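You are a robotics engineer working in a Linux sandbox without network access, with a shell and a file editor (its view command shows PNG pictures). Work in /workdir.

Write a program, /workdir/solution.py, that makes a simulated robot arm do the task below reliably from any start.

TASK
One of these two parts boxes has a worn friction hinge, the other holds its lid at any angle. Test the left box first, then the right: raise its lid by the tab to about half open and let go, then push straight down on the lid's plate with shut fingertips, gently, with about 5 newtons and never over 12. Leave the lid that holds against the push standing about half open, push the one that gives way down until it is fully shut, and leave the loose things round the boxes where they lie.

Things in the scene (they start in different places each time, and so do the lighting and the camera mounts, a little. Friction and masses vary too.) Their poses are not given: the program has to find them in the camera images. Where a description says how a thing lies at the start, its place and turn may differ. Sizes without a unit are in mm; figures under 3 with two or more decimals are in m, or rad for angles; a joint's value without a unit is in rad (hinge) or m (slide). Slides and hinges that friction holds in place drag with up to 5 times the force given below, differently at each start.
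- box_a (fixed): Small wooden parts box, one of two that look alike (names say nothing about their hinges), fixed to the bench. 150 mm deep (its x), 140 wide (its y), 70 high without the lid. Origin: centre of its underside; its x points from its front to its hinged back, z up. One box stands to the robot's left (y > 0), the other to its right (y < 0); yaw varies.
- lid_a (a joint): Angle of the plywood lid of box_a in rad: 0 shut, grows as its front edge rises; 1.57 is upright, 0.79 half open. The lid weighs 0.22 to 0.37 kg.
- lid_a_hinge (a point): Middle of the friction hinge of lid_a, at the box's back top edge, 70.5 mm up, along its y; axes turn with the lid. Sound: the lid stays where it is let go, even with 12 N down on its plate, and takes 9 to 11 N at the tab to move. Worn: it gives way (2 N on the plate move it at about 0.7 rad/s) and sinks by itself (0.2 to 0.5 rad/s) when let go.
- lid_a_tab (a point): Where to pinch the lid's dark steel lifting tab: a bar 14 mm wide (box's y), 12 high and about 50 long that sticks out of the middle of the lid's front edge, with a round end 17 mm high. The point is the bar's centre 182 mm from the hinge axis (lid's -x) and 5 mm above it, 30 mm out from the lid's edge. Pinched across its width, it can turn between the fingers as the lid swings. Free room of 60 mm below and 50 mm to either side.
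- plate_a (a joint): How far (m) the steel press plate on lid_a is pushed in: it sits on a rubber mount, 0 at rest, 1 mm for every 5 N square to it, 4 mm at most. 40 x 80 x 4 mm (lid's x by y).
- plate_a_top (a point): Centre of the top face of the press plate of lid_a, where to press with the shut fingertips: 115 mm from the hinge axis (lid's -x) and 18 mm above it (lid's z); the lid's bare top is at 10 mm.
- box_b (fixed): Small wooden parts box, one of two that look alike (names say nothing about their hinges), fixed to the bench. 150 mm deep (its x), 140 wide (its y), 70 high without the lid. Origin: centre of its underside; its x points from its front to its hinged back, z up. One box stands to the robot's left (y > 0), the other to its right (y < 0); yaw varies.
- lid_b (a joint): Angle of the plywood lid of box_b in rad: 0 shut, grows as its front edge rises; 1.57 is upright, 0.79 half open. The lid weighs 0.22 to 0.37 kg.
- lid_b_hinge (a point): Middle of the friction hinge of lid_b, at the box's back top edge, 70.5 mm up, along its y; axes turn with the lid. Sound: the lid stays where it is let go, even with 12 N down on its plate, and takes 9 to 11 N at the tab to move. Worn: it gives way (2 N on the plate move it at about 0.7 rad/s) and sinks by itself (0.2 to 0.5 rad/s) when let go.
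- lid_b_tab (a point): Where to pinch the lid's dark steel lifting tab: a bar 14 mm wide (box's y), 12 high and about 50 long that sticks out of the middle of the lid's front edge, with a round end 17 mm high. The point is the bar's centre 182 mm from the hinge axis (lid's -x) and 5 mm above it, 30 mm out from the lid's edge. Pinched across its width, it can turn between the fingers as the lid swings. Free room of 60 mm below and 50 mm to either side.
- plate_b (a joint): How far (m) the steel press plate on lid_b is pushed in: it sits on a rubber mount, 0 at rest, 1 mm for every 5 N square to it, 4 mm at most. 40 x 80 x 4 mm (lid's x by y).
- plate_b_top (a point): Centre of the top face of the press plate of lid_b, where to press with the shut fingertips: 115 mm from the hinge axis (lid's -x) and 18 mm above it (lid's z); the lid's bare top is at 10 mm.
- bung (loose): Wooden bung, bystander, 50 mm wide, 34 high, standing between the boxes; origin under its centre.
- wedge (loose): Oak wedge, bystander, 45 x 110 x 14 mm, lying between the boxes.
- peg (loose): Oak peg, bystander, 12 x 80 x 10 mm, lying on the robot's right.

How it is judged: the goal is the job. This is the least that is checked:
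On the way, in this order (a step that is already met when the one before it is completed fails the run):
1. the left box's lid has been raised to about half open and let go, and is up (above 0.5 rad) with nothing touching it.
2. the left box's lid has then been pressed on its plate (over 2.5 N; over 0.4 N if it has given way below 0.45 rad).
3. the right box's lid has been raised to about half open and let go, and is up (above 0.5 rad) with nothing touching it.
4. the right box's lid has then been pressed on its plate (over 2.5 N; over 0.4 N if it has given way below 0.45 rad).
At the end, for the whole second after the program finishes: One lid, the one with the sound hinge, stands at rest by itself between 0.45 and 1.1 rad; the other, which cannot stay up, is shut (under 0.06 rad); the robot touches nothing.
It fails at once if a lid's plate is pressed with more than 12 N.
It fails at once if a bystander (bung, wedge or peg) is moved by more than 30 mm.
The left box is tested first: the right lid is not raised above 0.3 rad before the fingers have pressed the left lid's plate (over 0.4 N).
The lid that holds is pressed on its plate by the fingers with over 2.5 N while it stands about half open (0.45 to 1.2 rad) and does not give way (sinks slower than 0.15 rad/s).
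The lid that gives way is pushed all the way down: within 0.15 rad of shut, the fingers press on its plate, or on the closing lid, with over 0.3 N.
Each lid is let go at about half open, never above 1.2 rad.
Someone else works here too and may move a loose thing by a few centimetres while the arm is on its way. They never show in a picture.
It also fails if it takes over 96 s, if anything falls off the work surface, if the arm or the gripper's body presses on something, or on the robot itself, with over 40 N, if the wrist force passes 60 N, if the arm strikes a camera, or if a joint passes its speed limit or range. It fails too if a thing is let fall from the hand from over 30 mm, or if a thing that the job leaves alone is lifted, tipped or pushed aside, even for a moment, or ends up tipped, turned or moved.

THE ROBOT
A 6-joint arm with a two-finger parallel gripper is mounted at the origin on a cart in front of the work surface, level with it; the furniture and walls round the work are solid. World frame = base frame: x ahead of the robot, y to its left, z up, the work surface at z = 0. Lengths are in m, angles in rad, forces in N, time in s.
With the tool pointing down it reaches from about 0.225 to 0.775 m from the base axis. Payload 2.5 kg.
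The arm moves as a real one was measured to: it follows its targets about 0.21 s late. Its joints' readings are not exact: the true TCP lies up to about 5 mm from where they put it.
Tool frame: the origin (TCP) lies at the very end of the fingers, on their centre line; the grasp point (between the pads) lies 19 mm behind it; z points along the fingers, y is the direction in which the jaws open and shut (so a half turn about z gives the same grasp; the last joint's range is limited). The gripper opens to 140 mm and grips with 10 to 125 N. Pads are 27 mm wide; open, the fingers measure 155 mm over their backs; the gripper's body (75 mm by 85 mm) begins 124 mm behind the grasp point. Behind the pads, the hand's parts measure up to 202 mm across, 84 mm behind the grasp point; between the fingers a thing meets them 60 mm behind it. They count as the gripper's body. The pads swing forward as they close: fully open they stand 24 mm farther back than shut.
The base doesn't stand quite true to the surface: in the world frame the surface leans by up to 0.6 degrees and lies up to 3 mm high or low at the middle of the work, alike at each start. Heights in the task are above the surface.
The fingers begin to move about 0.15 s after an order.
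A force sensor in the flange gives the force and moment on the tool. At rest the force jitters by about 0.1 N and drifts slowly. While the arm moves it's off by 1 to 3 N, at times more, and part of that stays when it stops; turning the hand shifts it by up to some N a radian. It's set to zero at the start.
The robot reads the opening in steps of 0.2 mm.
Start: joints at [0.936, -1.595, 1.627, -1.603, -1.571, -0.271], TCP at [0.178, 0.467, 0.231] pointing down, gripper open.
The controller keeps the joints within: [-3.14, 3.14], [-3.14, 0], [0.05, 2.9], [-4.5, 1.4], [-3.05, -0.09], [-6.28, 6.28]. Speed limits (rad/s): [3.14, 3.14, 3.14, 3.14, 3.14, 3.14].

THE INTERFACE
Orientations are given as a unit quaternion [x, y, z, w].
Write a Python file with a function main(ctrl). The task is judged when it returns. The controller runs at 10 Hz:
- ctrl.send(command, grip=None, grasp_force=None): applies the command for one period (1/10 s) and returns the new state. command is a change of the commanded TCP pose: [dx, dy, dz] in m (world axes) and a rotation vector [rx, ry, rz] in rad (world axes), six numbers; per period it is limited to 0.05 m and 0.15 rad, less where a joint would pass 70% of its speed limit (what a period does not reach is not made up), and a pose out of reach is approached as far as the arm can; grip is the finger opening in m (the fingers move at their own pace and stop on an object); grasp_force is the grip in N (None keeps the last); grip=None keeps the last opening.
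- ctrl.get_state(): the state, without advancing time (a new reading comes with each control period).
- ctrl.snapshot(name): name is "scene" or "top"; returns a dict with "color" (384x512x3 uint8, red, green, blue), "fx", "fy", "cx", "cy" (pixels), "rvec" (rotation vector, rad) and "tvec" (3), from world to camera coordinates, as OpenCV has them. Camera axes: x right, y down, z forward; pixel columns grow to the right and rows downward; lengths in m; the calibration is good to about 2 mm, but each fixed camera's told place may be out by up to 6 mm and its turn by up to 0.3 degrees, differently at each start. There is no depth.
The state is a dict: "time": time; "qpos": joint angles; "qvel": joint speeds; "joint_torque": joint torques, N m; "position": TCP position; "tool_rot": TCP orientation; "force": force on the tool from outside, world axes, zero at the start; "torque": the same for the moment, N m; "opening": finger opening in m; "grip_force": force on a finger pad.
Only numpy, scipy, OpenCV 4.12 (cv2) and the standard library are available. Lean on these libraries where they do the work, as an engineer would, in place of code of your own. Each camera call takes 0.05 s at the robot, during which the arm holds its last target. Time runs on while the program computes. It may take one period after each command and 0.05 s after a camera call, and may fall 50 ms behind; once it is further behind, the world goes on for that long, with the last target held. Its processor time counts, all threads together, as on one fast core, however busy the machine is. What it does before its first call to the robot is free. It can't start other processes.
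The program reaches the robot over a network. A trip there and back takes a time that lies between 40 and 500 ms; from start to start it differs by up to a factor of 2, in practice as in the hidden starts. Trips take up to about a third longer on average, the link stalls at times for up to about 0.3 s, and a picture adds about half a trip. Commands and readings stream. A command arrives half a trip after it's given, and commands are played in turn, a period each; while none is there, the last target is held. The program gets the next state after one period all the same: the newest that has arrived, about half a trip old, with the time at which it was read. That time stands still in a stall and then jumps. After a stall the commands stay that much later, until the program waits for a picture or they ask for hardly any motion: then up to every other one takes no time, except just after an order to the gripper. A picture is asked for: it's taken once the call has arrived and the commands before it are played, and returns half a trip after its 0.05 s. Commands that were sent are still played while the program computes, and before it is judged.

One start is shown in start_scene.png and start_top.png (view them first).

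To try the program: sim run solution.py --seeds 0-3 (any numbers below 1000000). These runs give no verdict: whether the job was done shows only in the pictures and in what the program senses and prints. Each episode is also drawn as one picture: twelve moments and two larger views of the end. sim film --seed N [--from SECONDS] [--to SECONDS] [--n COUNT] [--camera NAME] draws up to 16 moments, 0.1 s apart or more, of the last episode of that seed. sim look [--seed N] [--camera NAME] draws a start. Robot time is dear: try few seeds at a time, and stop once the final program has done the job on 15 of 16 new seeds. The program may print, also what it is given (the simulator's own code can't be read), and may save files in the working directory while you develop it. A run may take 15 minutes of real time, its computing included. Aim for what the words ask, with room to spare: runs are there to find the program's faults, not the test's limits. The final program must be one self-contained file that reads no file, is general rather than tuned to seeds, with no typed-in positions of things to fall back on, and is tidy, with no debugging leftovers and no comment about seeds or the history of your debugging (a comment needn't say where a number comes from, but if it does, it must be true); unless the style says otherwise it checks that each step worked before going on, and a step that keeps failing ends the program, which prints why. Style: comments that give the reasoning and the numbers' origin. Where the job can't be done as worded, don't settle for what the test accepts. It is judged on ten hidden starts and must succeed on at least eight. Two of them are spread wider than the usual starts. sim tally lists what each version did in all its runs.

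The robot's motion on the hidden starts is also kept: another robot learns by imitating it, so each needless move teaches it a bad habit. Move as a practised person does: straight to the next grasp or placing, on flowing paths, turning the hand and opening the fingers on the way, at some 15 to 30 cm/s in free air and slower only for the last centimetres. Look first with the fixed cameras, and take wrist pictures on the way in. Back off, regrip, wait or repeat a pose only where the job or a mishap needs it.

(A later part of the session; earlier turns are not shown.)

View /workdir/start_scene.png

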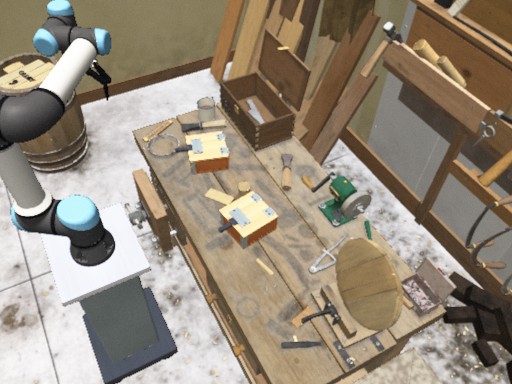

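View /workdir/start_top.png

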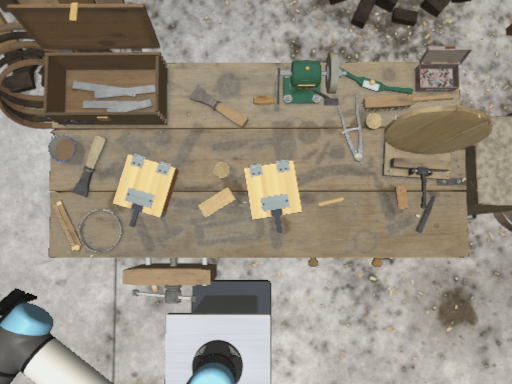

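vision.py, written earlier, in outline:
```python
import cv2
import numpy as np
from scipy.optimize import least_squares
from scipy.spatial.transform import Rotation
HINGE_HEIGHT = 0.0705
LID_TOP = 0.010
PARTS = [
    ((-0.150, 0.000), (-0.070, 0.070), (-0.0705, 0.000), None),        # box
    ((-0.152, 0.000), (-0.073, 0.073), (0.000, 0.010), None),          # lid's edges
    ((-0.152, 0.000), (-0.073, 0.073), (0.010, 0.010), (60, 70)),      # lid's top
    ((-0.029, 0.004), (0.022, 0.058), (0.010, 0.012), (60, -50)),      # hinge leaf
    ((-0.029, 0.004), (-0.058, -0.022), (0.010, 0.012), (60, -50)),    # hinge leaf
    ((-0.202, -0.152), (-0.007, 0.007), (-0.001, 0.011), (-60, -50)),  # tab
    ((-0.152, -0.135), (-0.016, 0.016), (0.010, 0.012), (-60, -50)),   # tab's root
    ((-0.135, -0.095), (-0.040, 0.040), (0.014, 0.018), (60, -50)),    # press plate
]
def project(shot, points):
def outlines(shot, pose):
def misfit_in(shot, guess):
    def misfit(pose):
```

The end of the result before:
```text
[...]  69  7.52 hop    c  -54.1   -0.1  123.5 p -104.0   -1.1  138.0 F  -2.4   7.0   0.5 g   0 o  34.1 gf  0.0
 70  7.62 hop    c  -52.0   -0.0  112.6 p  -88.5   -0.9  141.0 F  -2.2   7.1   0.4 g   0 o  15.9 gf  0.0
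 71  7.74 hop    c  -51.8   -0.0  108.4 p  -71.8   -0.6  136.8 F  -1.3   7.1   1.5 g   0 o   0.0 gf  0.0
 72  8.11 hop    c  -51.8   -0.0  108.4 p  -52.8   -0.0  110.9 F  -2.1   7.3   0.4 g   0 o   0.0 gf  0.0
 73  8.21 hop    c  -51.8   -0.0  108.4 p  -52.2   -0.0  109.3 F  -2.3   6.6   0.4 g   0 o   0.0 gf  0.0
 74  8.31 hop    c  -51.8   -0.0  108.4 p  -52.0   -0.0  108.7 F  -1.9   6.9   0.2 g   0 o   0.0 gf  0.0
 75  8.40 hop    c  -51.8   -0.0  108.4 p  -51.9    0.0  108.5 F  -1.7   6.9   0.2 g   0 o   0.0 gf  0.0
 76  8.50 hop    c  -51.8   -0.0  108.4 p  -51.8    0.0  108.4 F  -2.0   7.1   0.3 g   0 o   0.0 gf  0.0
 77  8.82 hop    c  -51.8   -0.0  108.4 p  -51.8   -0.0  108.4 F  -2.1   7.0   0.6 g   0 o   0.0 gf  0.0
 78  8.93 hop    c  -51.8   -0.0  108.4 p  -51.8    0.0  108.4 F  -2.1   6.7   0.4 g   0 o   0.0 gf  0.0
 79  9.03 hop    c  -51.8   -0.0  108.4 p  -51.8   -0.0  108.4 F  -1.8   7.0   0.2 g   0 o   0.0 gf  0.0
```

```bash
cd /workdir; cat > ang3.py <<'E'
from vision import *
import pickle,glob,time,sys
CORN=np.array([np.stack(np.meshgrid(*part[:3]), -1).reshape(8, 3) for part in PARTS])
def outl(shot,pose,a):
    c=CORN.copy(); c[1:]=c[1:]@Rotation.from_euler('y',a).as_matrix().T
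    return project(shot,c@Rotation.from_euler('z',pose[2]).as_matrix().T+[pose[0],pose[1],HINGE_HEIGHT])
def cover(polys,pixels):
    cov=[];free=np.ones(len(pixels))
    for poly in polys[::-1]:
        a=cv2.convexHull(poly.astype(np.float32))[:,0]
        edge = np.roll(a, -1, 0) - a
        normal = edge[:, ::-1] * [1, -1] / np.linalg.norm(edge, axis=1, keepdims=True)
        outside = (normal @ pixels.T - (normal * a).sum(1)[:, None]).max(0)
        cov.append(free * (0.5 - 0.5 * np.tanh(outside / 0.8))); free=free-cov[-1]
    return np.array(cov+[free])
def lid_angle(shot,first,pose,mode):
    A=np.arange(-.05,1.11,.05)
    O=[outl(shot,pose,a) for a in A]
    mask=np.zeros((384,512),np.uint8)
    cv2.fillConvexPoly(mask,cv2.convexHull(np.rint(np.array(O)[:,1:].reshape(-1,2)).astype(np.int32)),1)
    r,c=np.nonzero(mask); px=np.column_stack([c,r]).astype(float)
    seen=shot['color'][r,c].astype(float); old=first['color'][r,c].astype(float)
    keep=seen.max(1)>40
    px,seen,old=px[keep],seen[keep],old[keep]
    C0=cover(outl(shot,pose,0),px)
    col0=np.linalg.solve(C0@C0.T+1e-6*np.eye(9),C0@old)
    bgerr=np.abs(seen-old).sum(1)
    def cost(o):
        C=cover(o,px)
        if mode==0:
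            col=np.linalg.solve(C@C.T+1e-6*np.eye(9),C@seen)
            return np.abs(C.T@col-seen).mean()
        if mode==1:
            col=np.linalg.solve(C@C.T+5*np.eye(9),C@seen+5*col0)
            return np.abs(C.T@col-seen).mean()
        if mode==2:
            bg=C[-1]*C0[-1]; C[-1]-=bg; y=seen-bg[:,None]*old
            col=np.linalg.solve(C@C.T+5*np.eye(9),C@y+5*col0)
            return np.abs(C.T@col-y).mean()
    s=np.array([cost(o) for o in O]); k=np.clip(s.argmin(),1,len(A)-2)
    p=np.polyfit(A[k-1:k+2],s[k-1:k+2],2)
    loc=[s[i] for i in range(len(s)) if abs(i-k)>2]
    return -p[1]/2/p[0],s[k],min(loc)/s[k]
if __name__=='__main__':
 for mode in (0,2):
  print(mode)
  for f in sorted(glob.glob('data/p*.pkl')):
    P=pickle.load(open(f,'rb'))
    for i in (0,3):
        t=time.time()
        print(' | '.join('%.3f %4.1f %.2f'%lid_angle(s,P[i]['first'],P[i]['pose'],mode) for s in [P[i]['first']]+[p['shot'] for p in P[i:i+3]]),round((time.time()-t)/4,3))
E
OMP_NUM_THREADS=1 python3 ang3.py
```

```text
0
0.001 12.0 1.71 | 0.792 18.6 1.34 | 0.792 19.0 1.33 | 0.792 18.9 1.34 0.016
-0.005 13.4 1.67 | 0.781 26.8 1.13 | 0.781 27.2 1.11 | 0.781 27.2 1.12 0.012
-0.001 15.5 1.49 | 0.683 19.0 1.39 | 0.579 19.4 1.34 | 0.435 19.1 1.37 0.014
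-0.008 12.9 1.89 | 0.777 25.0 1.15 | 0.777 25.3 1.15 | 0.777 25.3 1.15 0.014
-0.002 14.1 1.70 | 0.786 22.3 1.21 | 0.787 22.2 1.22 | 0.787 22.1 1.22 0.012
-0.001 11.7 1.67 | 0.784 21.5 1.21 | 0.784 21.8 1.21 | 0.784 21.7 1.21 0.014
0.007 18.5 1.32 | 0.764 25.3 1.28 | 0.760 25.4 1.28 | 0.760 25.4 1.27 0.013
0.001 12.1 1.85 | 0.636 25.9 1.24 | 0.444 23.2 1.31 | 0.214 18.0 1.48 0.014
-0.002  8.9 2.33 | 0.634 18.8 1.46 | 0.456 16.8 1.62 | 0.217 13.3 1.72 0.013
-0.006 14.1 1.85 | 0.780 26.8 1.19 | 0.781 26.9 1.19 | 0.781 26.9 1.19 0.014
0.002 16.6 1.59 | 0.717 22.4 1.24 | 0.641 20.0 1.38 | 0.540 20.2 1.42 0.013
-0.001 10.0 1.99 | 0.782 22.5 1.24 | 0.783 21.6 1.26 | 0.782 21.9 1.25 0.014
-0.000 12.5 1.78 | 0.776 23.1 1.16 | 0.776 23.4 1.17 | 0.776 23.5 1.16 0.012
-0.002 10.8 1.75 | 0.794 26.5 1.05 | 0.794 26.5 1.05 | 0.794 26.5 1.05 0.013
0.002 13.7 1.72 | 0.789 24.8 1.17 | 0.789 24.9 1.16 | 0.789 25.1 1.16 0.012
0.003 13.1 1.61 | 0.798 27.4 1.18 | 0.798 28.1 1.16 | 0.798 28.1 1.16 0.013
2
0.002  4.4 2.78 | 0.792 15.3 1.48 | 0.792 15.7 1.47 | 0.792 15.7 1.46 0.012
-0.003  6.6 2.41 | 0.784 23.0 1.19 | 0.784 23.2 1.18 | 0.784 23.2 1.18 0.015
0.001  5.4 2.43 | 0.684 14.4 1.47 | 0.571 14.1 1.57 | 0.431 12.9 1.59 0.013
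-0.007  6.6 2.71 | 0.776 21.8 1.19 | 0.776 21.9 1.18 | 0.776 21.9 1.18 0.013
-0.001  5.7 2.65 | 0.787 18.1 1.32 | 0.788 18.0 1.32 | 0.788 17.9 1.32 0.013
-0.002  5.1 2.46 | 0.789 19.8 1.23 | 0.789 20.1 1.23 | 0.789 20.0 1.23 0.015
0.005  5.4 2.23 | 0.765 17.1 1.50 | 0.761 17.5 1.48 | 0.761 17.6 1.47 0.013
0.001  6.0 2.71 | 0.633 22.1 1.26 | 0.441 18.9 1.39 | 0.213 13.2 1.70 0.014
-0.003  6.1 2.84 | 0.638 17.5 1.52 | 0.455 15.4 1.70 | 0.217 11.9 1.81 0.013
-0.006  6.6 2.77 | 0.779 23.0 1.23 | 0.781 23.1 1.23 | 0.781 23.0 1.23 0.014
-0.000  6.8 2.53 | 0.727 17.6 1.34 | 0.643 16.3 1.55 | 0.547 16.2 1.65 0.012
0.000  6.6 2.36 | 0.780 20.5 1.26 | 0.781 19.7 1.28 | 0.781 20.0 1.28 0.014
-0.001  6.0 2.69 | 0.785 19.8 1.26 | 0.785 20.0 1.26 | 0.785 20.1 1.26 0.013
-0.001  6.1 2.38 | 0.794 23.1 1.10 | 0.795 23.1 1.10 | 0.795 23.1 1.10 0.014
0.001  6.2 2.66 | 0.791 21.1 1.27 | 0.790 21.1 1.27 | 0.790 21.3 1.26 0.013
0.004  5.8 2.43 | 0.798 23.5 1.23 | 0.799 23.9 1.21 | 0.799 24.0 1.22 0.014
```

```bash
cd /workdir; cat > solution.py <<'E'
"""Test the friction hinges of two parts boxes, the left one first.

Both boxes are found by fitting a model of them to the two fixed cameras. At each box the hand,
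pointing down throughout, pinches the tab, swings the lid half open, lets go and pushes down on
the plate with shut fingertips. A lid that holds is left standing; one that gives way is pushed
down along its arc and pressed shut.

Units are m, rad, N and s. The lid frame has its origin in the middle of the hinge, x towards
the back of the box and z square to the lid.
"""
from collections import deque

import cv2
import numpy as np
from scipy.interpolate import BPoly
from scipy.optimize import least_squares
from scipy.spatial.transform import Rotation

PERIOD = 0.1
UP = np.array([0.0, 0.0, 1.0])

# ---- The boxes ---------------------------------------------------------------------------------
HINGE_HEIGHT = 0.0705
LID_TOP = 0.010
LID_MIDDLE = 0.075          # from the hinge
# Blocks (x, y and z ranges in the lid frame), each hiding those before it. Sizes are from the
# task where it gives them; the others were measured in rectified pictures from the top camera.
# The last entry is the block's rough (brightness, yellowness) against the bench, for the search.
BLOCKS = [
    ((-0.150, 0.000), (-0.070, 0.070), (-HINGE_HEIGHT, 0.0), (0, 0)),   # box
    ((-0.152, 0.000), (-0.073, 0.073), (0.000, 0.010), (0, 0)),         # lid's edges
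    ((-0.152, 0.000), (-0.073, 0.073), (0.010, 0.010), (60, 70)),       # lid's top
    ((-0.029, 0.004), (0.022, 0.058), (0.010, 0.012), (60, -50)),       # hinge leaf
    ((-0.029, 0.004), (-0.058, -0.022), (0.010, 0.012), (60, -50)),     # hinge leaf
    ((-0.202, -0.152), (-0.007, 0.007), (-0.001, 0.011), (-60, -50)),   # tab
    ((-0.152, -0.135), (-0.016, 0.016), (0.010, 0.012), (-60, -50)),    # tab's root
    ((-0.135, -0.095), (-0.040, 0.040), (0.014, 0.018), (60, -50)),     # press plate
]
CORNERS = np.array([np.stack(np.meshgrid(*b[:3]), -1).reshape(8, 3) for b in BLOCKS])

# ---- Raising a lid -----------------------------------------------------------------------------
# 4 mm beyond the task's tab point and with the fingertips only 13 mm below it, so that the
# fingers' corners stay 15 mm clear of the lid's edge while the tab turns between them.
PINCH_POINT = (-0.186, 0.0, 0.005)
PINCH_DEPTH = 0.013
TAB_WIDTH = 0.0138          # opening read on the 14 mm tab at the lightest grip
REACH_OPENING = 0.064       # 25 mm to spare on each side; the cameras were up to 11 mm out
RELEASE_OPENING = 0.034     # frees the tab, and is shut again in 0.15 s
LIGHT_GRIP = 10.0           # the gripper's least
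LIFT_GRIP = 25.0            # carries the sound lid's 11 N, yet lets the tab turn
HALF_OPEN = 0.79
LIFT_LOSS = 0.035           # measured: the lid ends this far below the hand's angle (give, slip)
LIGHT_LIFT = 10.0           # measured pull while rising: worn 6 to 8 N, sound 12 to 14 N

# ---- Pushing on a plate ------------------------------------------------------------------------
# On a sloping plate only the fingertips' front edge touches, half a pad's width from the TCP.
# It is put 3 mm beyond the plate's centre, so that the whole tip is nearly on the shut plate.
PRESS_POINT = (-0.118, 0.0, 0.018)
HALF_PAD = 0.0135
PUSH = 5.3                  # straight down; 3.7 N of it are square to a half open plate
HOVER = 0.008               # the slow approach starts this far above the expected plate
SEARCH = 0.010              # and ends this far below it
# Measured stiffnesses in N/m: the arm against its target, the fingers sideways, and everything
# in series (arm, fingers, rubber mount) when pushing down on a half open and on a shut lid.
ARM_STIFFNESS = 12000.0
FINGER_STIFFNESS = 24000.0
OPEN_STIFFNESS = 2200.0
SHUT_STIFFNESS = 3000.0
# The worn hinge drags with 2 N per 0.7 rad/s (task), so outrunning the lid's own sinking by
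# 1 rad/s takes 3 N, or up to some 5 N where dry friction holds the lid up.
CLOSING_RATE = 1.0

TRAVEL_SPEED = 0.28
ACCELERATION = 0.7
TRIES = 3


class Mishap(Exception):
    """A step did not work; the text says why."""


# ================================================================================================
# Seeing
# ================================================================================================
def lid_to_world(pose, angle, points):
    """Lid-frame points in the world, for a box at pose = (hinge x, hinge y, yaw)."""
    rot = Rotation.from_euler("ZY", [pose[2], angle]).as_matrix()
    return np.asarray(points) @ rot.T + [pose[0], pose[1], HINGE_HEIGHT]


def project(shot, points):
    rot = cv2.Rodrigues(np.asarray(shot["rvec"], float))[0]
    p = points @ rot.T + shot["tvec"]
    return p[..., :2] / p[..., 2:] * [shot["fx"], shot["fy"]] + [shot["cx"], shot["cy"]]


def block_corners(shot, pose, angle):
    """The blocks' corners in the picture. All but the box itself turn with the lid."""
    return project(shot, np.concatenate([lid_to_world(pose, 0.0, CORNERS[:1]),
                                         lid_to_world(pose, angle, CORNERS[1:])]))


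def pixels_around(shot, corners, margin):
    """Places and colours of the pixels in the corners' hull, widened by margin pixels."""
    mask = np.zeros(shot["color"].shape[:2], np.uint8)
    cv2.fillConvexPoly(mask, cv2.convexHull(np.rint(corners).astype(np.int32).reshape(-1, 2)), 1)
    rows, cols = np.nonzero(cv2.dilate(mask, np.ones((2 * margin + 1,) * 2, np.uint8)))
    return np.column_stack([cols, rows]).astype(float), shot["color"][rows, cols].astype(float)


def misfit(blocks, pixels, colours):
    """Colour errors left when each block and the background get their best plain colour.

    Fitting the colours makes this independent of the lighting. The outlines are blurred over
    about a pixel, like the picture, so the errors vary smoothly with the pose.
    """
    cover, uncovered = [], np.ones(len(pixels))
    for corners in blocks[::-1]:
        hull = corners[cv2.convexHull(corners.astype(np.float32), returnPoints=False).ravel()]
        edges = np.roll(hull, -1, 0) - hull
        normals = edges[:, ::-1] * [1, -1] / np.linalg.norm(edges, axis=1, keepdims=True)
        outside = (normals @ pixels.T - (normals * hull).sum(1)[:, None]).max(0)
        cover.append(uncovered * (0.5 - 0.5 * np.tanh(outside / 0.8)))
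        uncovered = uncovered - cover[-1]
    cover = np.array(cover + [uncovered])
    plain = np.linalg.solve(cover @ cover.T + 1e-6 * np.eye(len(cover)), cover @ colours)
    return (cover.T @ plain - colours).ravel()


def search_lids(top):
    """Rough poses of the two shut lids, by matching turned templates in a plan view."""
    cell, half = 0.004, 36      # the template's half size, 144 mm, takes in the tab's end
    # The arm's reach ahead of the robot, with room for the template.
    xs, ys = np.arange(0.1, 0.95, cell), np.arange(-0.65, 0.65, cell)
    grid = np.stack(np.meshgrid(xs, ys, HINGE_HEIGHT + LID_TOP, indexing="ij"), -1)[:, :, 0]
    plan = cv2.remap(top["color"], project(top, grid).astype(np.float32), None, cv2.INTER_LINEAR)
    plan = cv2.transform(plan.astype(np.float32), np.array([[1 / 3] * 3, [0.75, 0.75, -1.5]]))

    u, v = np.mgrid[-half:half + 1, -half:half + 1] * cell
    yaws = np.radians(np.arange(-77, 78, 7))
    scores = []
    for yaw in yaws:
        x = u * np.cos(yaw) + v * np.sin(yaw) - LID_MIDDLE
        y = v * np.cos(yaw) - u * np.sin(yaw)
        template = np.zeros(u.shape + (2,), np.float32)
        for (x0, x1), (y0, y1), _, shade in BLOCKS:
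            template[(x > x0) & (x < x1) & (y > y0) & (y < y1)] = shade
        scores.append(cv2.matchTemplate(plan, template, cv2.TM_CCOEFF_NORMED))
    scores = np.array(scores)

    poses = []
    for _ in range(2):
        k, i, j = np.unravel_index(scores.argmax(), scores.shape)
        if scores[k, i, j] < 0.5:       # lids score about 0.8, the bench's clutter about 0.3
            raise Mishap("the top camera does not show two shut boxes")
        middle = np.array([xs[i + half], ys[j + half], yaws[k]])
        poses.append(middle + [LID_MIDDLE * np.cos(yaws[k]), LID_MIDDLE * np.sin(yaws[k]), 0.0])
        # No other lid can have its middle within 100 mm (25 cells) of this one's.
        scores[:, max(i - 25, 0):i + 26, max(j - 25, 0):j + 26] = -1.0
    return sorted(poses, key=lambda pose: -pose[1])


def fit_pose(shot, guess):
    """The pose of a shut box as this camera sees it."""
    pixels, colours = pixels_around(shot, block_corners(shot, guess, 0.0), 4)
    return least_squares(lambda pose: misfit(block_corners(shot, pose, 0.0), pixels, colours),
                         guess, x_scale=[0.003, 0.003, 0.04], xtol=1e-4, ftol=1e-4, max_nfev=20).x


class Box:
    """Where a box stands, and where the TCP must be to work on it."""

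    def __init__(self, name, top, scene, guess):
        self.name = name
        from_top = fit_pose(top, guess)
        # Kept for reading lid angles: in its own pictures a camera's mounting error cancels.
        self.scene_pose = fit_pose(scene, from_top)
        # Averaging lessens the mounting errors, which put the cameras some 6 mm apart. The scene
        # camera counts less as it is farther off, least along its slanting line of sight (y).
        gap = self.scene_pose - from_top
        if np.any(np.abs(gap) > [0.035, 0.035, 0.1]):
            self.scene_pose, gap = from_top, np.zeros(3)
        self.pose = from_top + gap * [0.4, 0.2, 0.3]
        self.yaw = self.pose[2]
        self.back = np.array([np.cos(self.yaw), np.sin(self.yaw), 0.0])
        self.side = np.cross(UP, self.back)
        self.correction = np.zeros(3)

    def shift(self, offset):
        self.pose[:2] += offset[:2]
        self.correction += offset

    def at_tab(self, angle):
        return lid_to_world(self.pose, angle, PINCH_POINT) - PINCH_DEPTH * UP

    def at_plate(self, angle):
        return lid_to_world(self.pose, angle, PRESS_POINT) + HALF_PAD * self.back

    def lid_angle(self, scene):
        """The lid's angle in a picture from the scene camera, which the arm does not block."""
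        angles = np.arange(-0.05, 1.11, 0.05)
        blocks = np.array([block_corners(scene, self.scene_pose, a) for a in angles])
        pixels, colours = pixels_around(scene, blocks[:, 1:], 0)
        lit = colours.max(1) > 40       # leaves out the black fingers
        # The box's inside is not modelled: it is orange and brown, so varies least without red.
        costs = [np.abs(misfit(b, pixels[lit], colours[lit, 1:])).mean() for b in blocks]
        k = np.clip(np.argmin(costs), 1, len(angles) - 2)
        a, b, _ = np.polyfit(angles[k - 1:k + 2], costs[k - 1:k + 2], 2)
        return float(np.clip(-b / (2 * a), max(angles[k - 1], 0.0), angles[k + 1]))


# ================================================================================================
# Moving
# ================================================================================================
class Arm:
    """The commanded pose of the downward tool, and the newest readings."""

    def __init__(self, ctrl):
        self.ctrl = ctrl
        self.state = ctrl.get_state()
        self.target = np.array(self.state["position"])
        tool_x = Rotation.from_quat(self.state["tool_rot"]).apply([1.0, 0.0, 0.0])
        self.yaw = np.arctan2(tool_x[1], tool_x[0])
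        self.unloaded = deque([self.state["force"]], maxlen=5)

    @property
    def load(self):
        """Wrist force since the pads were last free; the sensor's zero wanders by up to 15 N."""
        return self.state["force"] - np.median(self.unloaded, axis=0)

    def step(self, target=None, yaw=None, grip=None, force=None):
        target = self.target if target is None else target
        yaw = self.yaw if yaw is None else yaw
        self.state = self.ctrl.send([*(target - self.target), 0.0, 0.0, yaw - self.yaw],
                                    grip=grip, grasp_force=force)
        self.target, self.yaw = np.array(target), yaw
        if self.state["grip_force"] < 0.05:
            self.unloaded.append(self.state["force"])

    def wait_until(self, condition, why, timeout=2.0):
        """Holds the target until condition(state); the timeout outlasts lag and a link stall."""
        for _ in range(round(timeout / PERIOD)):
            if condition(self.state):
                return
            self.step()
        raise Mishap(why)

    def glide(self, controls, yaw=None, grip=None, grip_from=0.0):
        """Follows the Bezier curve through free air that these control points give.

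        The hand has turned to yaw by 80% of the way. The fingers get their order at the share
        grip_from of the way.
        """
        path = BPoly(np.array([self.target, *controls])[:, None], [0, 1])(np.linspace(0, 1, 100))
        start_yaw = self.yaw
        turn = 0.0 if yaw is None else yaw - start_yaw
        # Turning at 1.2 rad/s at most stays under the controller's 0.15 rad a period.
        for share, point in timed(path, TRAVEL_SPEED, abs(turn) / 0.8 / 1.2):
            self.step(point, start_yaw + turn * min(share / 0.8, 1.0),
                      grip if share >= grip_from else None)


def timed(path, speed, least_time=0.0):
    """(share of the way, point) for each period, speeding up and braking evenly along a path.

    The speed is lowered if the whole way at that speed would take less than least_time.
    """
    along = np.r_[0.0, np.cumsum(np.linalg.norm(np.diff(path, axis=0), axis=1))]
    length = along[-1]
    speed = length / max(length / speed, least_time)
    middles = (along[1:] + along[:-1]) / 2
    speeds = np.minimum(speed, np.sqrt(2 * ACCELERATION * np.minimum(middles, length - middles)))
    times = np.r_[0.0, np.cumsum(np.diff(along) / speeds)]
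    for t in np.linspace(0.0, times[-1], int(np.ceil(times[-1] / PERIOD)) + 1)[1:]:
        yield (np.interp(t, times, along) / length,
               np.array([np.interp(t, times, axis) for axis in path.T]))


# ================================================================================================
# The job
# ================================================================================================
def reach_tab(arm, box, angle, rise):
    """One curve to the tab, ending straight down; it first climbs by rise, to leave a lid."""
    tab = box.at_tab(angle)
    controls = [tab + 0.16 * UP, tab + 0.08 * UP, tab]
    if rise:
        crest = arm.target + rise * UP
        controls = [crest, np.r_[tab[:2], crest[2] + 0.04], tab + 0.08 * UP, tab]
    arm.glide(controls, box.yaw, REACH_OPENING, grip_from=0.35)
    # The arm lags more than the fingers do; a period's head start lets it arrive first.
    arm.step()


def pinch(arm, box, angle):
    """Closes lightly on the tab and centres the hand on it, which corrects the box's place."""
    arm.step(grip=0.0, force=LIGHT_GRIP)
    arm.wait_until(lambda s: s["grip_force"] > 0.6 * LIGHT_GRIP, "the fingers missed the tab")
    # Off centre, one finger meets the tab first. The side force tells which; the tab's middle
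    # is away by half the surplus opening, plus what arm and finger have given.
    side_force = arm.load @ box.side
    surplus = max(arm.state["opening"] - TAB_WIDTH, 0.0)
    box.shift(box.side * ((arm.state["position"] - box.at_tab(angle)) @ box.side
                          + np.sign(side_force) * surplus / 2 + side_force / FINGER_STIFFNESS))
    arm.step(box.at_tab(angle))
    # A firm grip off centre would wrench the lid sideways, so both pads must be on first.
    arm.wait_until(holds_tab, "the fingers did not close on the tab")


def holds_tab(state):
    return abs(state["opening"] - TAB_WIDTH) < 0.003 and state["grip_force"] > 0.6 * LIGHT_GRIP


def lift(arm, box, angle, grip_force):
    """Swings the lid up to half open. Returns the pull that this took."""
    arm.step(grip=0.0, force=grip_force)
    hinge = lid_to_world(box.pose, 0.0, np.zeros(3))
    arc = np.array([box.at_tab(a) for a in np.linspace(angle, HALF_OPEN + LIFT_LOSS, 60)])
    points = [point for _, point in timed(arc, 0.13)]
    relief, pulls = np.zeros(3), []
    # The last point is held for the arm's lag, so that the lid is up before the fingers open.
    for point in points + points[-1:] * 3:
        outward = arm.state["position"] + PINCH_DEPTH * UP - hinge
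        outward /= np.linalg.norm(outward)
        tangent = np.cross(box.side, outward)
        if arm.state["position"][2] > arc[0, 2] + 0.005:
            pulls.append(-arm.load @ tangent)
            # Yield to forces across the arc, which come from errors in the hinge's place. The
            # gain takes away a sixth of them a period: stable with the 0.4 s the loop lags.
            relief += 2.5e-5 * (arm.load + pulls[-1] * tangent)
        arm.step(point + relief)
        if np.linalg.norm(arm.load) > 40.0:     # the wrist's limit is 60 N
            raise Mishap("the lid jammed while being raised")
    if not pulls or not holds_tab(arm.state):
        raise Mishap("the tab slipped from the fingers")
    return float(np.median(pulls))


def let_go(arm, box):
    """Releases the tab and hops over its root to above the plate, shutting the fingers."""
    arm.step(grip=RELEASE_OPENING)
    hover = box.at_plate(HALF_OPEN) + HOVER * UP
    # The fingers answer sooner than the arm, so their order comes well after the tab is passed.
    arm.glide([arm.target + 0.03 * (UP + box.back), hover + 0.04 * UP, hover],
              grip=0.0, grip_from=0.6)


def press(arm, expected, stiffness, may_yield=False):
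    """Pushes straight down with PUSH on a plate expected at that height.

    Returns "holds", "gives" (only if may_yield) or "absent". The target is always the one that
    would make PUSH if the surface were as high as the newest reading allows. So the force cannot
    overshoot however late that reading is, and in free air the hand sinks at some 5 mm/s.
    """
    first_touch, steady = None, []
    for _ in range(round(12.0 / PERIOD)):
        height = arm.state["position"][2]
        # The pads' own reading has no drift, but on a slope it shows only the square part.
        on_pads = 2 * arm.state["grip_force"]
        push = max(arm.load[2], on_pads)
        surface = height + push * (1 / stiffness - 1 / ARM_STIFFNESS)
        if first_touch is None and on_pads > 0.2:
            first_touch = surface
        # 3 mm is more than the whole springy travel of a lid that holds.
        if may_yield and first_touch is not None and first_touch - surface > 0.003:
            return "gives"
        if surface < expected - SEARCH:
            return "absent" if first_touch is None else "gives"
        steady = steady + [(arm.state["time"], height)] if push > PUSH - 1.0 else []
        if steady and steady[-1][0] - steady[0][0] > 0.6:
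            if steady[0][1] - height < 0.0006:      # 1 mm/s: under 0.01 rad/s at the plate
                return "holds"
            steady.pop(0)
        goal = surface - PUSH / stiffness
        if push < PUSH:     # the arm may still be on its way to a lower target
            goal = min(goal, arm.target[2])
        arm.step(np.r_[arm.target[:2], max(goal, arm.target[2] - 0.001)])
    raise Mishap("the push on the plate did not settle")


def push_shut(arm, box, sinking_rate):
    """Drives the lid down with the fingertips staying on its plate, then presses it home."""
    radius = -PRESS_POINT[0]
    # The brisk stroke ends HOVER short of shut, as it could not be stopped in time on contact.
    arc = np.array([box.at_plate(a) for a in np.linspace(HALF_OPEN, HOVER / radius, 60)])
    arc = arc[arc[:, 2] < arm.target[2]]
    arc += np.linspace(1.0, 0.0, len(arc))[:, None] * (arm.target - arc[0])
    for _, point in timed(arc, (CLOSING_RATE + sinking_rate) * radius):
        arm.step(point)
    if press(arm, box.at_plate(0.0)[2], SHUT_STIFFNESS) != "holds":
        raise Mishap("the fingertips did not meet the shut lid")


def try_hinge(arm, box, angle, rise, grip_force):
    """One try at a box whose lid is at that angle. Returns whether its hinge holds."""
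    reach_tab(arm, box, angle, rise)
    pinch(arm, box, angle)
    pull = lift(arm, box, angle, grip_force)
    let_go(arm, box)

    # A worn lid may stand until it is pushed, or sink faster than the gentle push advances.
    # Going after it briskly would overload a sound lid, so that takes two signs: the lid came
    # up lightly, and it is no longer where it was let go.
    light = pull < LIGHT_LIFT
    drop = HALF_OPEN - box.lid_angle(arm.ctrl.snapshot("scene")) if light else 0.0
    if drop > 0.04:     # three times the scatter of the angles seen on standing lids
        outcome = "sinks"
    else:
        outcome = press(arm, box.at_plate(HALF_OPEN)[2], OPEN_STIFFNESS, may_yield=True)
    if outcome == "absent" and not light:
        raise Mishap("the lid is not standing where it was let go")
    print(f"{box.name} lid: raised with {pull:.1f} N, {outcome}")
    if outcome != "holds":
        # The picture came 0.8 s after the release; 0.5 rad/s is the task's fastest sinking.
        push_shut(arm, box, np.clip(drop / 0.8, 0.0, 0.5))
    print(f"{box.name} lid: {'left standing' if outcome == 'holds' else 'pushed shut'} "
          f"under {arm.load[2]:.1f} N")
    return outcome == "holds"


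def withdraw(arm, height):
    arm.glide([arm.target + height * UP])
    arm.wait_until(lambda s: s["position"][2] > arm.target[2] - height / 2,
                   "the arm does not follow")


def test_hinge(arm, box, rise):
    """Tests a box, starting again from where its lid has come to rest if a step fails."""
    angle = 0.0
    for attempt in range(TRIES):
        try:
            return try_hinge(arm, box, angle, rise, LIFT_GRIP + 10.0 * attempt)
        except Mishap as why:
            print(f"{box.name} box: {why}")
        # Let go and rise above the tab of a half open lid, then watch until the lid is still.
        arm.step(grip=RELEASE_OPENING)
        withdraw(arm, box.at_tab(HALF_OPEN)[2] + 0.06 - arm.target[2])
        for _ in range(20):
            before, angle = angle, box.lid_angle(arm.ctrl.snapshot("scene"))
            if abs(angle - before) < 0.005:
                break
        angle, rise = min(angle, HALF_OPEN - 0.05), 0.02
    raise Mishap(f"the {box.name} box could not be tested in {TRIES} tries")


def main(ctrl):
    try:
        top, scene = ctrl.snapshot("top"), ctrl.snapshot("scene")
        left, right = (Box(name, top, scene, guess)
                       for name, guess in zip(("left", "right"), search_lids(top)))
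        arm = Arm(ctrl)
        left_holds = test_hinge(arm, left, rise=0.0)
        # Some two thirds of the error felt at one box were found again at the other.
        right.shift(0.65 * left.correction)
        # A standing lid's tab ends 60 mm above the fingertips, so the way over it is higher.
        right_holds = test_hinge(arm, right, rise=0.15 if left_holds else 0.10)
        withdraw(arm, 0.06)
        if left_holds == right_holds:
            raise Mishap(f"both lids {'held' if left_holds else 'gave way'}")
        print(f"Done: the {'right' if left_holds else 'left'} box has the worn hinge.")
    except Mishap as why:
        print(f"Stopped: {why}.")
E
cat > off.py <<'E'
import solution as S,numpy as np,pickle,glob,time
from scipy.spatial.transform import Rotation as R
for f in sorted(glob.glob('data/c*.pkl'))[:24]:
    d=pickle.load(open(f,'rb'));t=time.process_time()
    B=[S.Box('',d['top'],d['scene'],g) for g in S.search_lids(d['top'])]
    print([b.pose.round(3).tolist() for b in B],[round(b.lid_angle(d['scene']),3) for b in B],round(time.process_time()-t,2))
for f in sorted(glob.glob('data/p*.pkl')):
    P=pickle.load(open(f,'rb'));o=[]
    for p in P:
        b=S.Box.__new__(S.Box);b.scene_pose=p['pose'];o.append(round(b.lid_angle(p['shot']),3))
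    print(o)
# transit clearance with a lagging arm and a blocky hand
rng=np.random.default_rng(0)
def mk(c,yaw):
    b=S.Box.__new__(S.Box);b.pose=np.array([c[0]+.075*np.cos(yaw),c[1]+.075*np.sin(yaw),yaw]);b.yaw=yaw;b.back=np.array([np.cos(yaw),np.sin(yaw),0]);return b
def pts(b,a,tab=True):
    g=lambda x,y,z:np.stack(np.meshgrid(x,y,z),-1).reshape(-1,3)
    P=[g(np.linspace(-.152,0,16),np.linspace(-.073,.073,15),[.01])]
    if tab:P.append(g(np.linspace(-.203,-.152,6),[-.007,.007],[.013]))
    return S.lid_to_world(b.pose,a,np.vstack(P))
class C:
    def __init__(s,p,yaw):s.L=[];s.p=p.copy();s.y=yaw;s.g=0
    def get_state(s):return dict(position=s.p.copy(),tool_rot=(R.from_euler('z',s.y)*R.from_euler('x',np.pi)).as_quat(),force=np.zeros(3),grip_force=0)
    def send(s,c,grip=None,grasp_force=None):
        assert abs(c[5])<.15 and np.linalg.norm(c[:3])<.05
        s.p=s.p+c[:3];s.y+=c[5];s.g=s.g if grip is None else grip;s.L.append([*s.p,s.y,s.g]);return s.get_state()
res=[]
for k in range(400):
    l=mk((rng.uniform(.44,.68),rng.uniform(.0,.3)),rng.uniform(-.85,.85));r=mk((rng.uniform(.44,.68),rng.uniform(-.32,-.0)),rng.uniform(-.85,.85))
    if np.linalg.norm(pts(l,0).mean(0)-pts(r,0).mean(0))<.22: continue
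    a=.79*(k%2)
    c=C(l.at_plate(a),l.yaw);arm=S.Arm(c);p0=np.r_[c.p,c.y,0]
    S.reach_tab(arm,r,0,.15 if a else .10)
    L=np.array([p0]*3+c.L+c.L[-1:]*5);Q=L.copy()
    for i in range(1,len(L)):Q[i,:4]=Q[i-1,:4]+.5*(L[max(i-1,0),:4]-Q[i-1,:4])
    m=1;O=np.vstack([pts(l,a),pts(r,0,False)])
    for q in Q:
        if np.linalg.norm(q[:3]-p0[:3])<.04: continue
        u=R.from_euler('z',-q[3]).apply(O-q[:3])
        for z0,z1,hx,hy in((0,.065,.0135,q[4]/2+.012),(.065,.145,.02,.065+q[4]/4),(.145,.3,.045,.06)):
            dd=np.linalg.norm(np.maximum(np.c_[abs(u[:,0])-hx,abs(u[:,1])-hy,np.maximum(z0-u[:,2],u[:,2]-z1)],0),axis=1).min()
            if dd<m:m=dd;w=(q[2],z0)
    res.append((m,a,len(c.L),L[:,2].max(),*w,l.yaw,r.yaw))
res=np.array(res);print(res[res[:,0].argsort()][:12].round(3));print(res.mean(0))
E
python3 off.py
```

```text
[[0.66, 0.146, -0.413], [0.698, -0.145, 0.083]] [0.0, 0.0] 0.43
[[0.593, 0.098, -0.446], [0.685, -0.123, -0.068]] [0.001, 0.0] 0.62
[[0.677, 0.112, -0.239], [0.557, -0.294, -0.677]] [0.0, 0.0] 0.65
[[0.669, 0.176, -0.409], [0.659, -0.231, 0.114]] [0.002, 0.0] 0.65
[[0.62, 0.06, -0.059], [0.695, -0.171, -0.069]] [0.0, 0.0] 0.62
[[0.608, 0.231, 0.159], [0.629, -0.256, -0.167]] [0.003, 0.0] 0.65
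[[0.641, 0.191, 0.264], [0.628, -0.136, 0.257]] [0.002, 0.0] 0.69
[[0.67, 0.087, -0.525], [0.659, -0.142, 0.201]] [0.009, 0.0] 0.67
[[0.622, 0.178, 0.209], [0.678, -0.168, -0.249]] [0.004, 0.002] 0.65
[[0.657, 0.083, -0.162], [0.623, -0.144, -0.055]] [0.0, 0.002] 0.64
[[0.666, 0.205, 0.459], [0.68, -0.122, 0.139]] [0.0, 0.0] 0.66
[[0.638, 0.217, -0.475], [0.646, -0.199, -0.036]] [0.001, 0.004] 0.62
[[0.684, 0.083, -0.077], [0.54, -0.269, -0.127]] [0.0, 0.0] 0.74
[[0.694, 0.168, -0.248], [0.666, -0.17, -0.415]] [0.002, 0.0] 0.63
[[0.704, 0.031, -0.602], [0.624, -0.296, -0.411]] [0.017, 0.003] 0.69
[[0.564, 0.259, 0.577], [0.655, 0.005, 0.634]] [0.0, 0.0] 0.68
[[0.657, 0.046, -0.289], [0.649, -0.22, 0.089]] [0.0, 0.0] 0.62
[[0.639, 0.224, 0.322], [0.667, -0.198, -0.079]] [0.003, 0.0] 0.75
[[0.682, 0.185, -0.043], [0.609, -0.202, -0.262]] [0.003, 0.0] 0.66
[[0.653, 0.058, -0.408], [0.632, -0.237, -0.115]] [0.003, 0.002] 0.73
[[0.618, 0.257, 0.391], [0.603, -0.108, -0.167]] [0.0, 0.0] 0.66
[[0.606, 0.187, -0.285], [0.677, -0.057, -0.0]] [0.004, 0.0] 0.66
[[0.677, -0.001, -0.268], [0.566, -0.259, -0.361]] [0.003, 0.002] 0.6
[[0.677, 0.217, -0.141], [0.66, -0.251, -0.518]] [0.001, 0.005] 0.64
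[0.794, 0.794, 0.793, 0.786, 0.785, 0.785]
[0.684, 0.58, 0.434, 0.779, 0.778, 0.778]
[0.787, 0.788, 0.788, 0.784, 0.783, 0.783]
[0.762, 0.759, 0.759, 0.637, 0.449, 0.217]
[0.634, 0.457, 0.217, 0.782, 0.783, 0.783]
[0.726, 0.641, 0.542, 0.785, 0.786, 0.786]
[0.782, 0.781, 0.781, 0.797, 0.797, 0.797]
[0.795, 0.794, 0.794, 0.802, 0.802, 0.802]
[[ 3.00e-03  7.90e-01  1.90e+01  2.79e-01  6.30e-02  6.50e-02  6.27e-01
  -5.72e-01]
 [ 1.30e-02  7.90e-01  1.90e+01  2.79e-01  8.50e-02  0.00e+00 -7.90e-02
  -3.84e-01]
 [ 1.60e-02  0.00e+00  2.90e+01  1.80e-01  8.40e-02  0.00e+00 -6.27e-01
   7.93e-01]
 [ 1.60e-02  0.00e+00  2.70e+01  1.80e-01  8.40e-02  0.00e+00 -8.13e-01
   6.67e-01]
 [ 1.70e-02  0.00e+00  2.50e+01  1.80e-01  8.30e-02  0.00e+00 -1.91e-01
   7.86e-01]
 [ 1.70e-02  0.00e+00  2.70e+01  1.80e-01  8.40e-02  0.00e+00  1.11e-01
   5.78e-01]
 [ 1.70e-02  7.90e-01  3.00e+01  2.79e-01  2.36e-01  0.00e+00  6.34e-01
   1.40e-02]
 [ 1.70e-02  0.00e+00  2.60e+01  1.80e-01  8.40e-02  0.00e+00  3.51e-01
   6.65e-01]
 [ 1.70e-02  0.00e+00  2.50e+01  1.80e-01  8.40e-02  0.00e+00 -8.34e-01
   8.42e-01]
 [ 1.70e-02  0.00e+00  2.20e+01  1.80e-01  8.40e-02  0.00e+00 -1.26e-01
   7.44e-01]
 [ 1.70e-02  0.00e+00  3.00e+01  1.80e-01  8.30e-02  0.00e+00 -4.07e-01
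   5.86e-01]
 [ 1.70e-02  0.00e+00  2.80e+01  1.80e-01  8.40e-02  0.00e+00 -8.20e-01
   6.29e-01]]
[ 1.95037074e-02  3.91261830e-01  2.37697161e+01  2.28991766e-01
  7.69623600e-02  2.05047319e-04 -3.03778629e-02  1.02492697e-02]
```

```bash
cd /workdir; python3 - <<'E'
s=open('solution.py').read()
s=s.replace('''def press(arm, expected, stiffness, may_yield=False):''','''def press(arm, expected, stiffness, give):''')
s=s.replace('''    Returns "holds", "gives" (only if may_yield) or "absent". The target is always the one that
    would make PUSH if the surface were as high as the newest reading allows. So the force cannot
    overshoot however late that reading is, and in free air the hand sinks at some 5 mm/s.
''','''    Returns "holds", "absent", or "gives" once the plate has gone down by give, its springiness
    aside. The target is always the one that would make PUSH if the surface were as high as the
    newest reading allows. So the force does not overshoot however late that reading is, and in
    free air the hand sinks at some 5 mm/s.
''')
s=s.replace('''        # 3 mm is more than the whole springy travel of a lid that holds.
        if may_yield and first_touch is not None and first_touch - surface > 0.003:
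            return "gives"
        if surface < expected - SEARCH:
            return "absent" if first_touch is None else "gives"
''','''        if first_touch is None and surface < expected - SEARCH:
            return "absent"
        if first_touch is not None and first_touch - surface > give:
            return "gives"
''')
s=s.replace('''    if press(arm, box.at_plate(0.0)[2], SHUT_STIFFNESS) != "holds":
''','''    shut = box.at_plate(0.0)[2]
    outcome = press(arm, shut, SHUT_STIFFNESS, give=np.inf)
    if outcome != "holds" or abs(arm.state["position"][2] - shut) > SEARCH:
''')
s=s.replace("the fingertips did not meet the shut lid","the lid did not come to rest at the height of a shut one")
s=s.replace('''        outcome = press(arm, box.at_plate(HALF_OPEN)[2], OPEN_STIFFNESS, may_yield=True)
''','''        # 3 mm is more than the whole springy travel of a plate that holds. A lid that came up
        # stiffly must give more than the plate's 8 mm step, off which a fingertip might slip.
        outcome = press(arm, box.at_plate(HALF_OPEN)[2], OPEN_STIFFNESS,
                        give=0.003 if light else 0.015)
''')
open('solution.py','w').write(s)
E
cat > tail.py <<'E'

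import pickle,time as _t
_LOG=[];_ctx=dict(tag='',box=None)
_step=Arm.step
def _s(self,target=None,yaw=None,grip=None,force=None):
    _step(self,target,yaw,grip,force)
    if grip is not None:_ctx['g']=grip
    _LOG.append(dict(self.state,cmd=self.target,tag=_ctx['tag'],g=_ctx.get('g',.14),box=_ctx['box'].pose.copy(),load=self.load))
Arm.step=_s
def _wrap(n):
    f=globals()[n]
    def w(arm,*a,**k):
        _ctx['tag']=n[:6]
        if isinstance(a[0],Box):_ctx['box']=a[0]
        i=len(_LOG);r=f(arm,*a,**k);L=_LOG[i:]
        if n=='pinch':print('   corr',(a[0].correction*1e3).round(1),'t %.1f'%arm.state['time'])
        if n=='press':
            T=[s for s in L if s['grip_force']>.1]
            print('   press',r,'touch %.1f end %.1f'%((T[0]['position'][2]-a[0])*1e3 if T else np.nan,(arm.state['position'][2]-a[0])*1e3),'pad max %.1f wrist max %.1f dur %.1f'%(2*max(s['grip_force'] for s in L),max(np.linalg.norm(s['load']) for s in L),len(L)*.1))
        if n=='push_shut':
            T=[s for s in L if s['tag']=='push_s']; print('   sweep rate %.2f'%a[1],[round(2*s['grip_force'],1) for s in L[:len(T)+5]])
        return r
    globals()[n]=w
for _n in 'reach_tab pinch lift let_go press push_shut withdraw'.split():_wrap(_n)
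_main=main
def main(ctrl):
    try:_main(ctrl)
    finally:pickle.dump(_LOG,open('/workdir/logs/f%d.pkl'%int(_t.time()*1000),'wb'))
E
cat solution.py tail.py > dev.py; sim run dev.py --seeds 1-4
```

```text
seed 1: ran (21.48 s, 0.13 s of it while the program computed)
  peaks (forces smoothed over 0.04 s; joint_speed as a share of its limit): {'wrist_N': 25.48, 'joint_speed': 0.28}
  printed:
       corr [ -4.4 -10.    0. ] t 3.6
    left lid: raised with 6.7 N, sinks
       press holds touch 24.6 end 3.0 pad max 6.0 wrist max 6.6 dur 2.6
       sweep rate 0.12 [0.0, 0.0, 0.0, 0.0, 0.0, 3.3, 3.6, 3.7, 3.6, 2.8, 1.0, 0.2, 0.0, 0.0]
    left lid: pushed shut under 5.5 N
       corr [-2.6 -9.1  0. ] t 12.8
       press holds touch 0.4 end -1.0 pad max 3.9 wrist max 5.8 dur 3.9
    right lid: raised with 12.6 N, holds
    right lid: left standing under 4.5 N
    Done: the left box has the worn hinge.
seed 2: ran (24.49 s, 0.13 s of it while the program computed)
  peaks (forces smoothed over 0.04 s; joint_speed as a share of its limit): {'wrist_N': 25.49, 'joint_speed': 0.21}
  printed:
       corr [-2.3 -9.5  0. ] t 3.7
       press holds touch 1.0 end -0.5 pad max 3.8 wrist max 5.4 dur 2.9
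    left lid: raised with 12.8 N, holds
    left lid: left standing under 5.1 N
       corr [-2.1 -6.9  0. ] t 12.5
       press gives touch -0.4 end -3.5 pad max 0.2 wrist max 0.6 dur 2.5
    right lid: raised with 7.0 N, gives
       press holds touch 25.4 end -0.5 pad max 6.3 wrist max 7.0 dur 3.5
       sweep rate 0.00 [0.2, 0.2, 1.0, 2.4, 3.7, 4.2, 4.2, 3.9, 3.3, 2.8, 2.8, 0.6, 0.0, 0.0]
    right lid: pushed shut under 5.5 N
    Done: the right box has the worn hinge.
seed 3: ran (23.52 s, 0.12 s of it while the program computed)
  peaks (forces smoothed over 0.04 s; joint_speed as a share of its limit): {'wrist_N': 16.44, 'joint_speed': 0.28}
  printed:
       corr [-0.1 -0.3  0. ] t 3.4
       press gives touch 4.4 end 1.0 pad max 0.5 wrist max 1.1 dur 2.0
    left lid: raised with 7.5 N, gives
       press holds touch 30.9 end 2.7 pad max 6.4 wrist max 6.8 dur 3.0
       sweep rate 0.00 [0.5, 0.5, 0.7, 1.9, 3.4, 4.2, 4.6, 4.4, 4.1, 3.6, 3.2, 1.7, 0.5, 0.0]
    left lid: pushed shut under 5.5 N
       corr [0.  1.2 0. ] t 14.8
       press holds touch -1.3 end -2.7 pad max 3.8 wrist max 5.5 dur 3.8
    right lid: raised with 13.0 N, holds
    right lid: left standing under 4.5 N
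    Done: the left box has the worn hinge.
seed 4: ran (21.14 s, 0.14 s of it while the program computed)
  peaks (forces smoothed over 0.04 s; joint_speed as a share of its limit): {'wrist_N': 25.76, 'joint_speed': 0.3}
  printed:
       corr [-2.5 -4.3  0. ] t 3.9
       press holds touch 7.7 end 6.2 pad max 4.0 wrist max 5.3 dur 1.9
    left lid: raised with 12.7 N, holds
    left lid: left standing under 4.7 N
       corr [-0.8 -6.7  0. ] t 11.6
    right lid: raised with 6.6 N, sinks
       press holds touch 31.2 end -0.0 pad max 6.0 wrist max 6.5 dur 3.5
       sweep rate 0.18 [0.0, 0.0, 0.0, 0.0, 0.0, 0.0, 0.0, 0.0, 3.3, 3.1, 1.9, 0.2, 0.0, 0.0]
    right lid: pushed shut under 5.5 N
    Done: the right box has the worn hinge.
seed 1 drawn, picture: /workdir/pics/film_37_1.png
seed 2 drawn, picture: /workdir/pics/film_37_2.png
seed 3 drawn, picture: /workdir/pics/film_37_3.png
seed 4 drawn, picture: /workdir/pics/film_37_4.png
4 run
```

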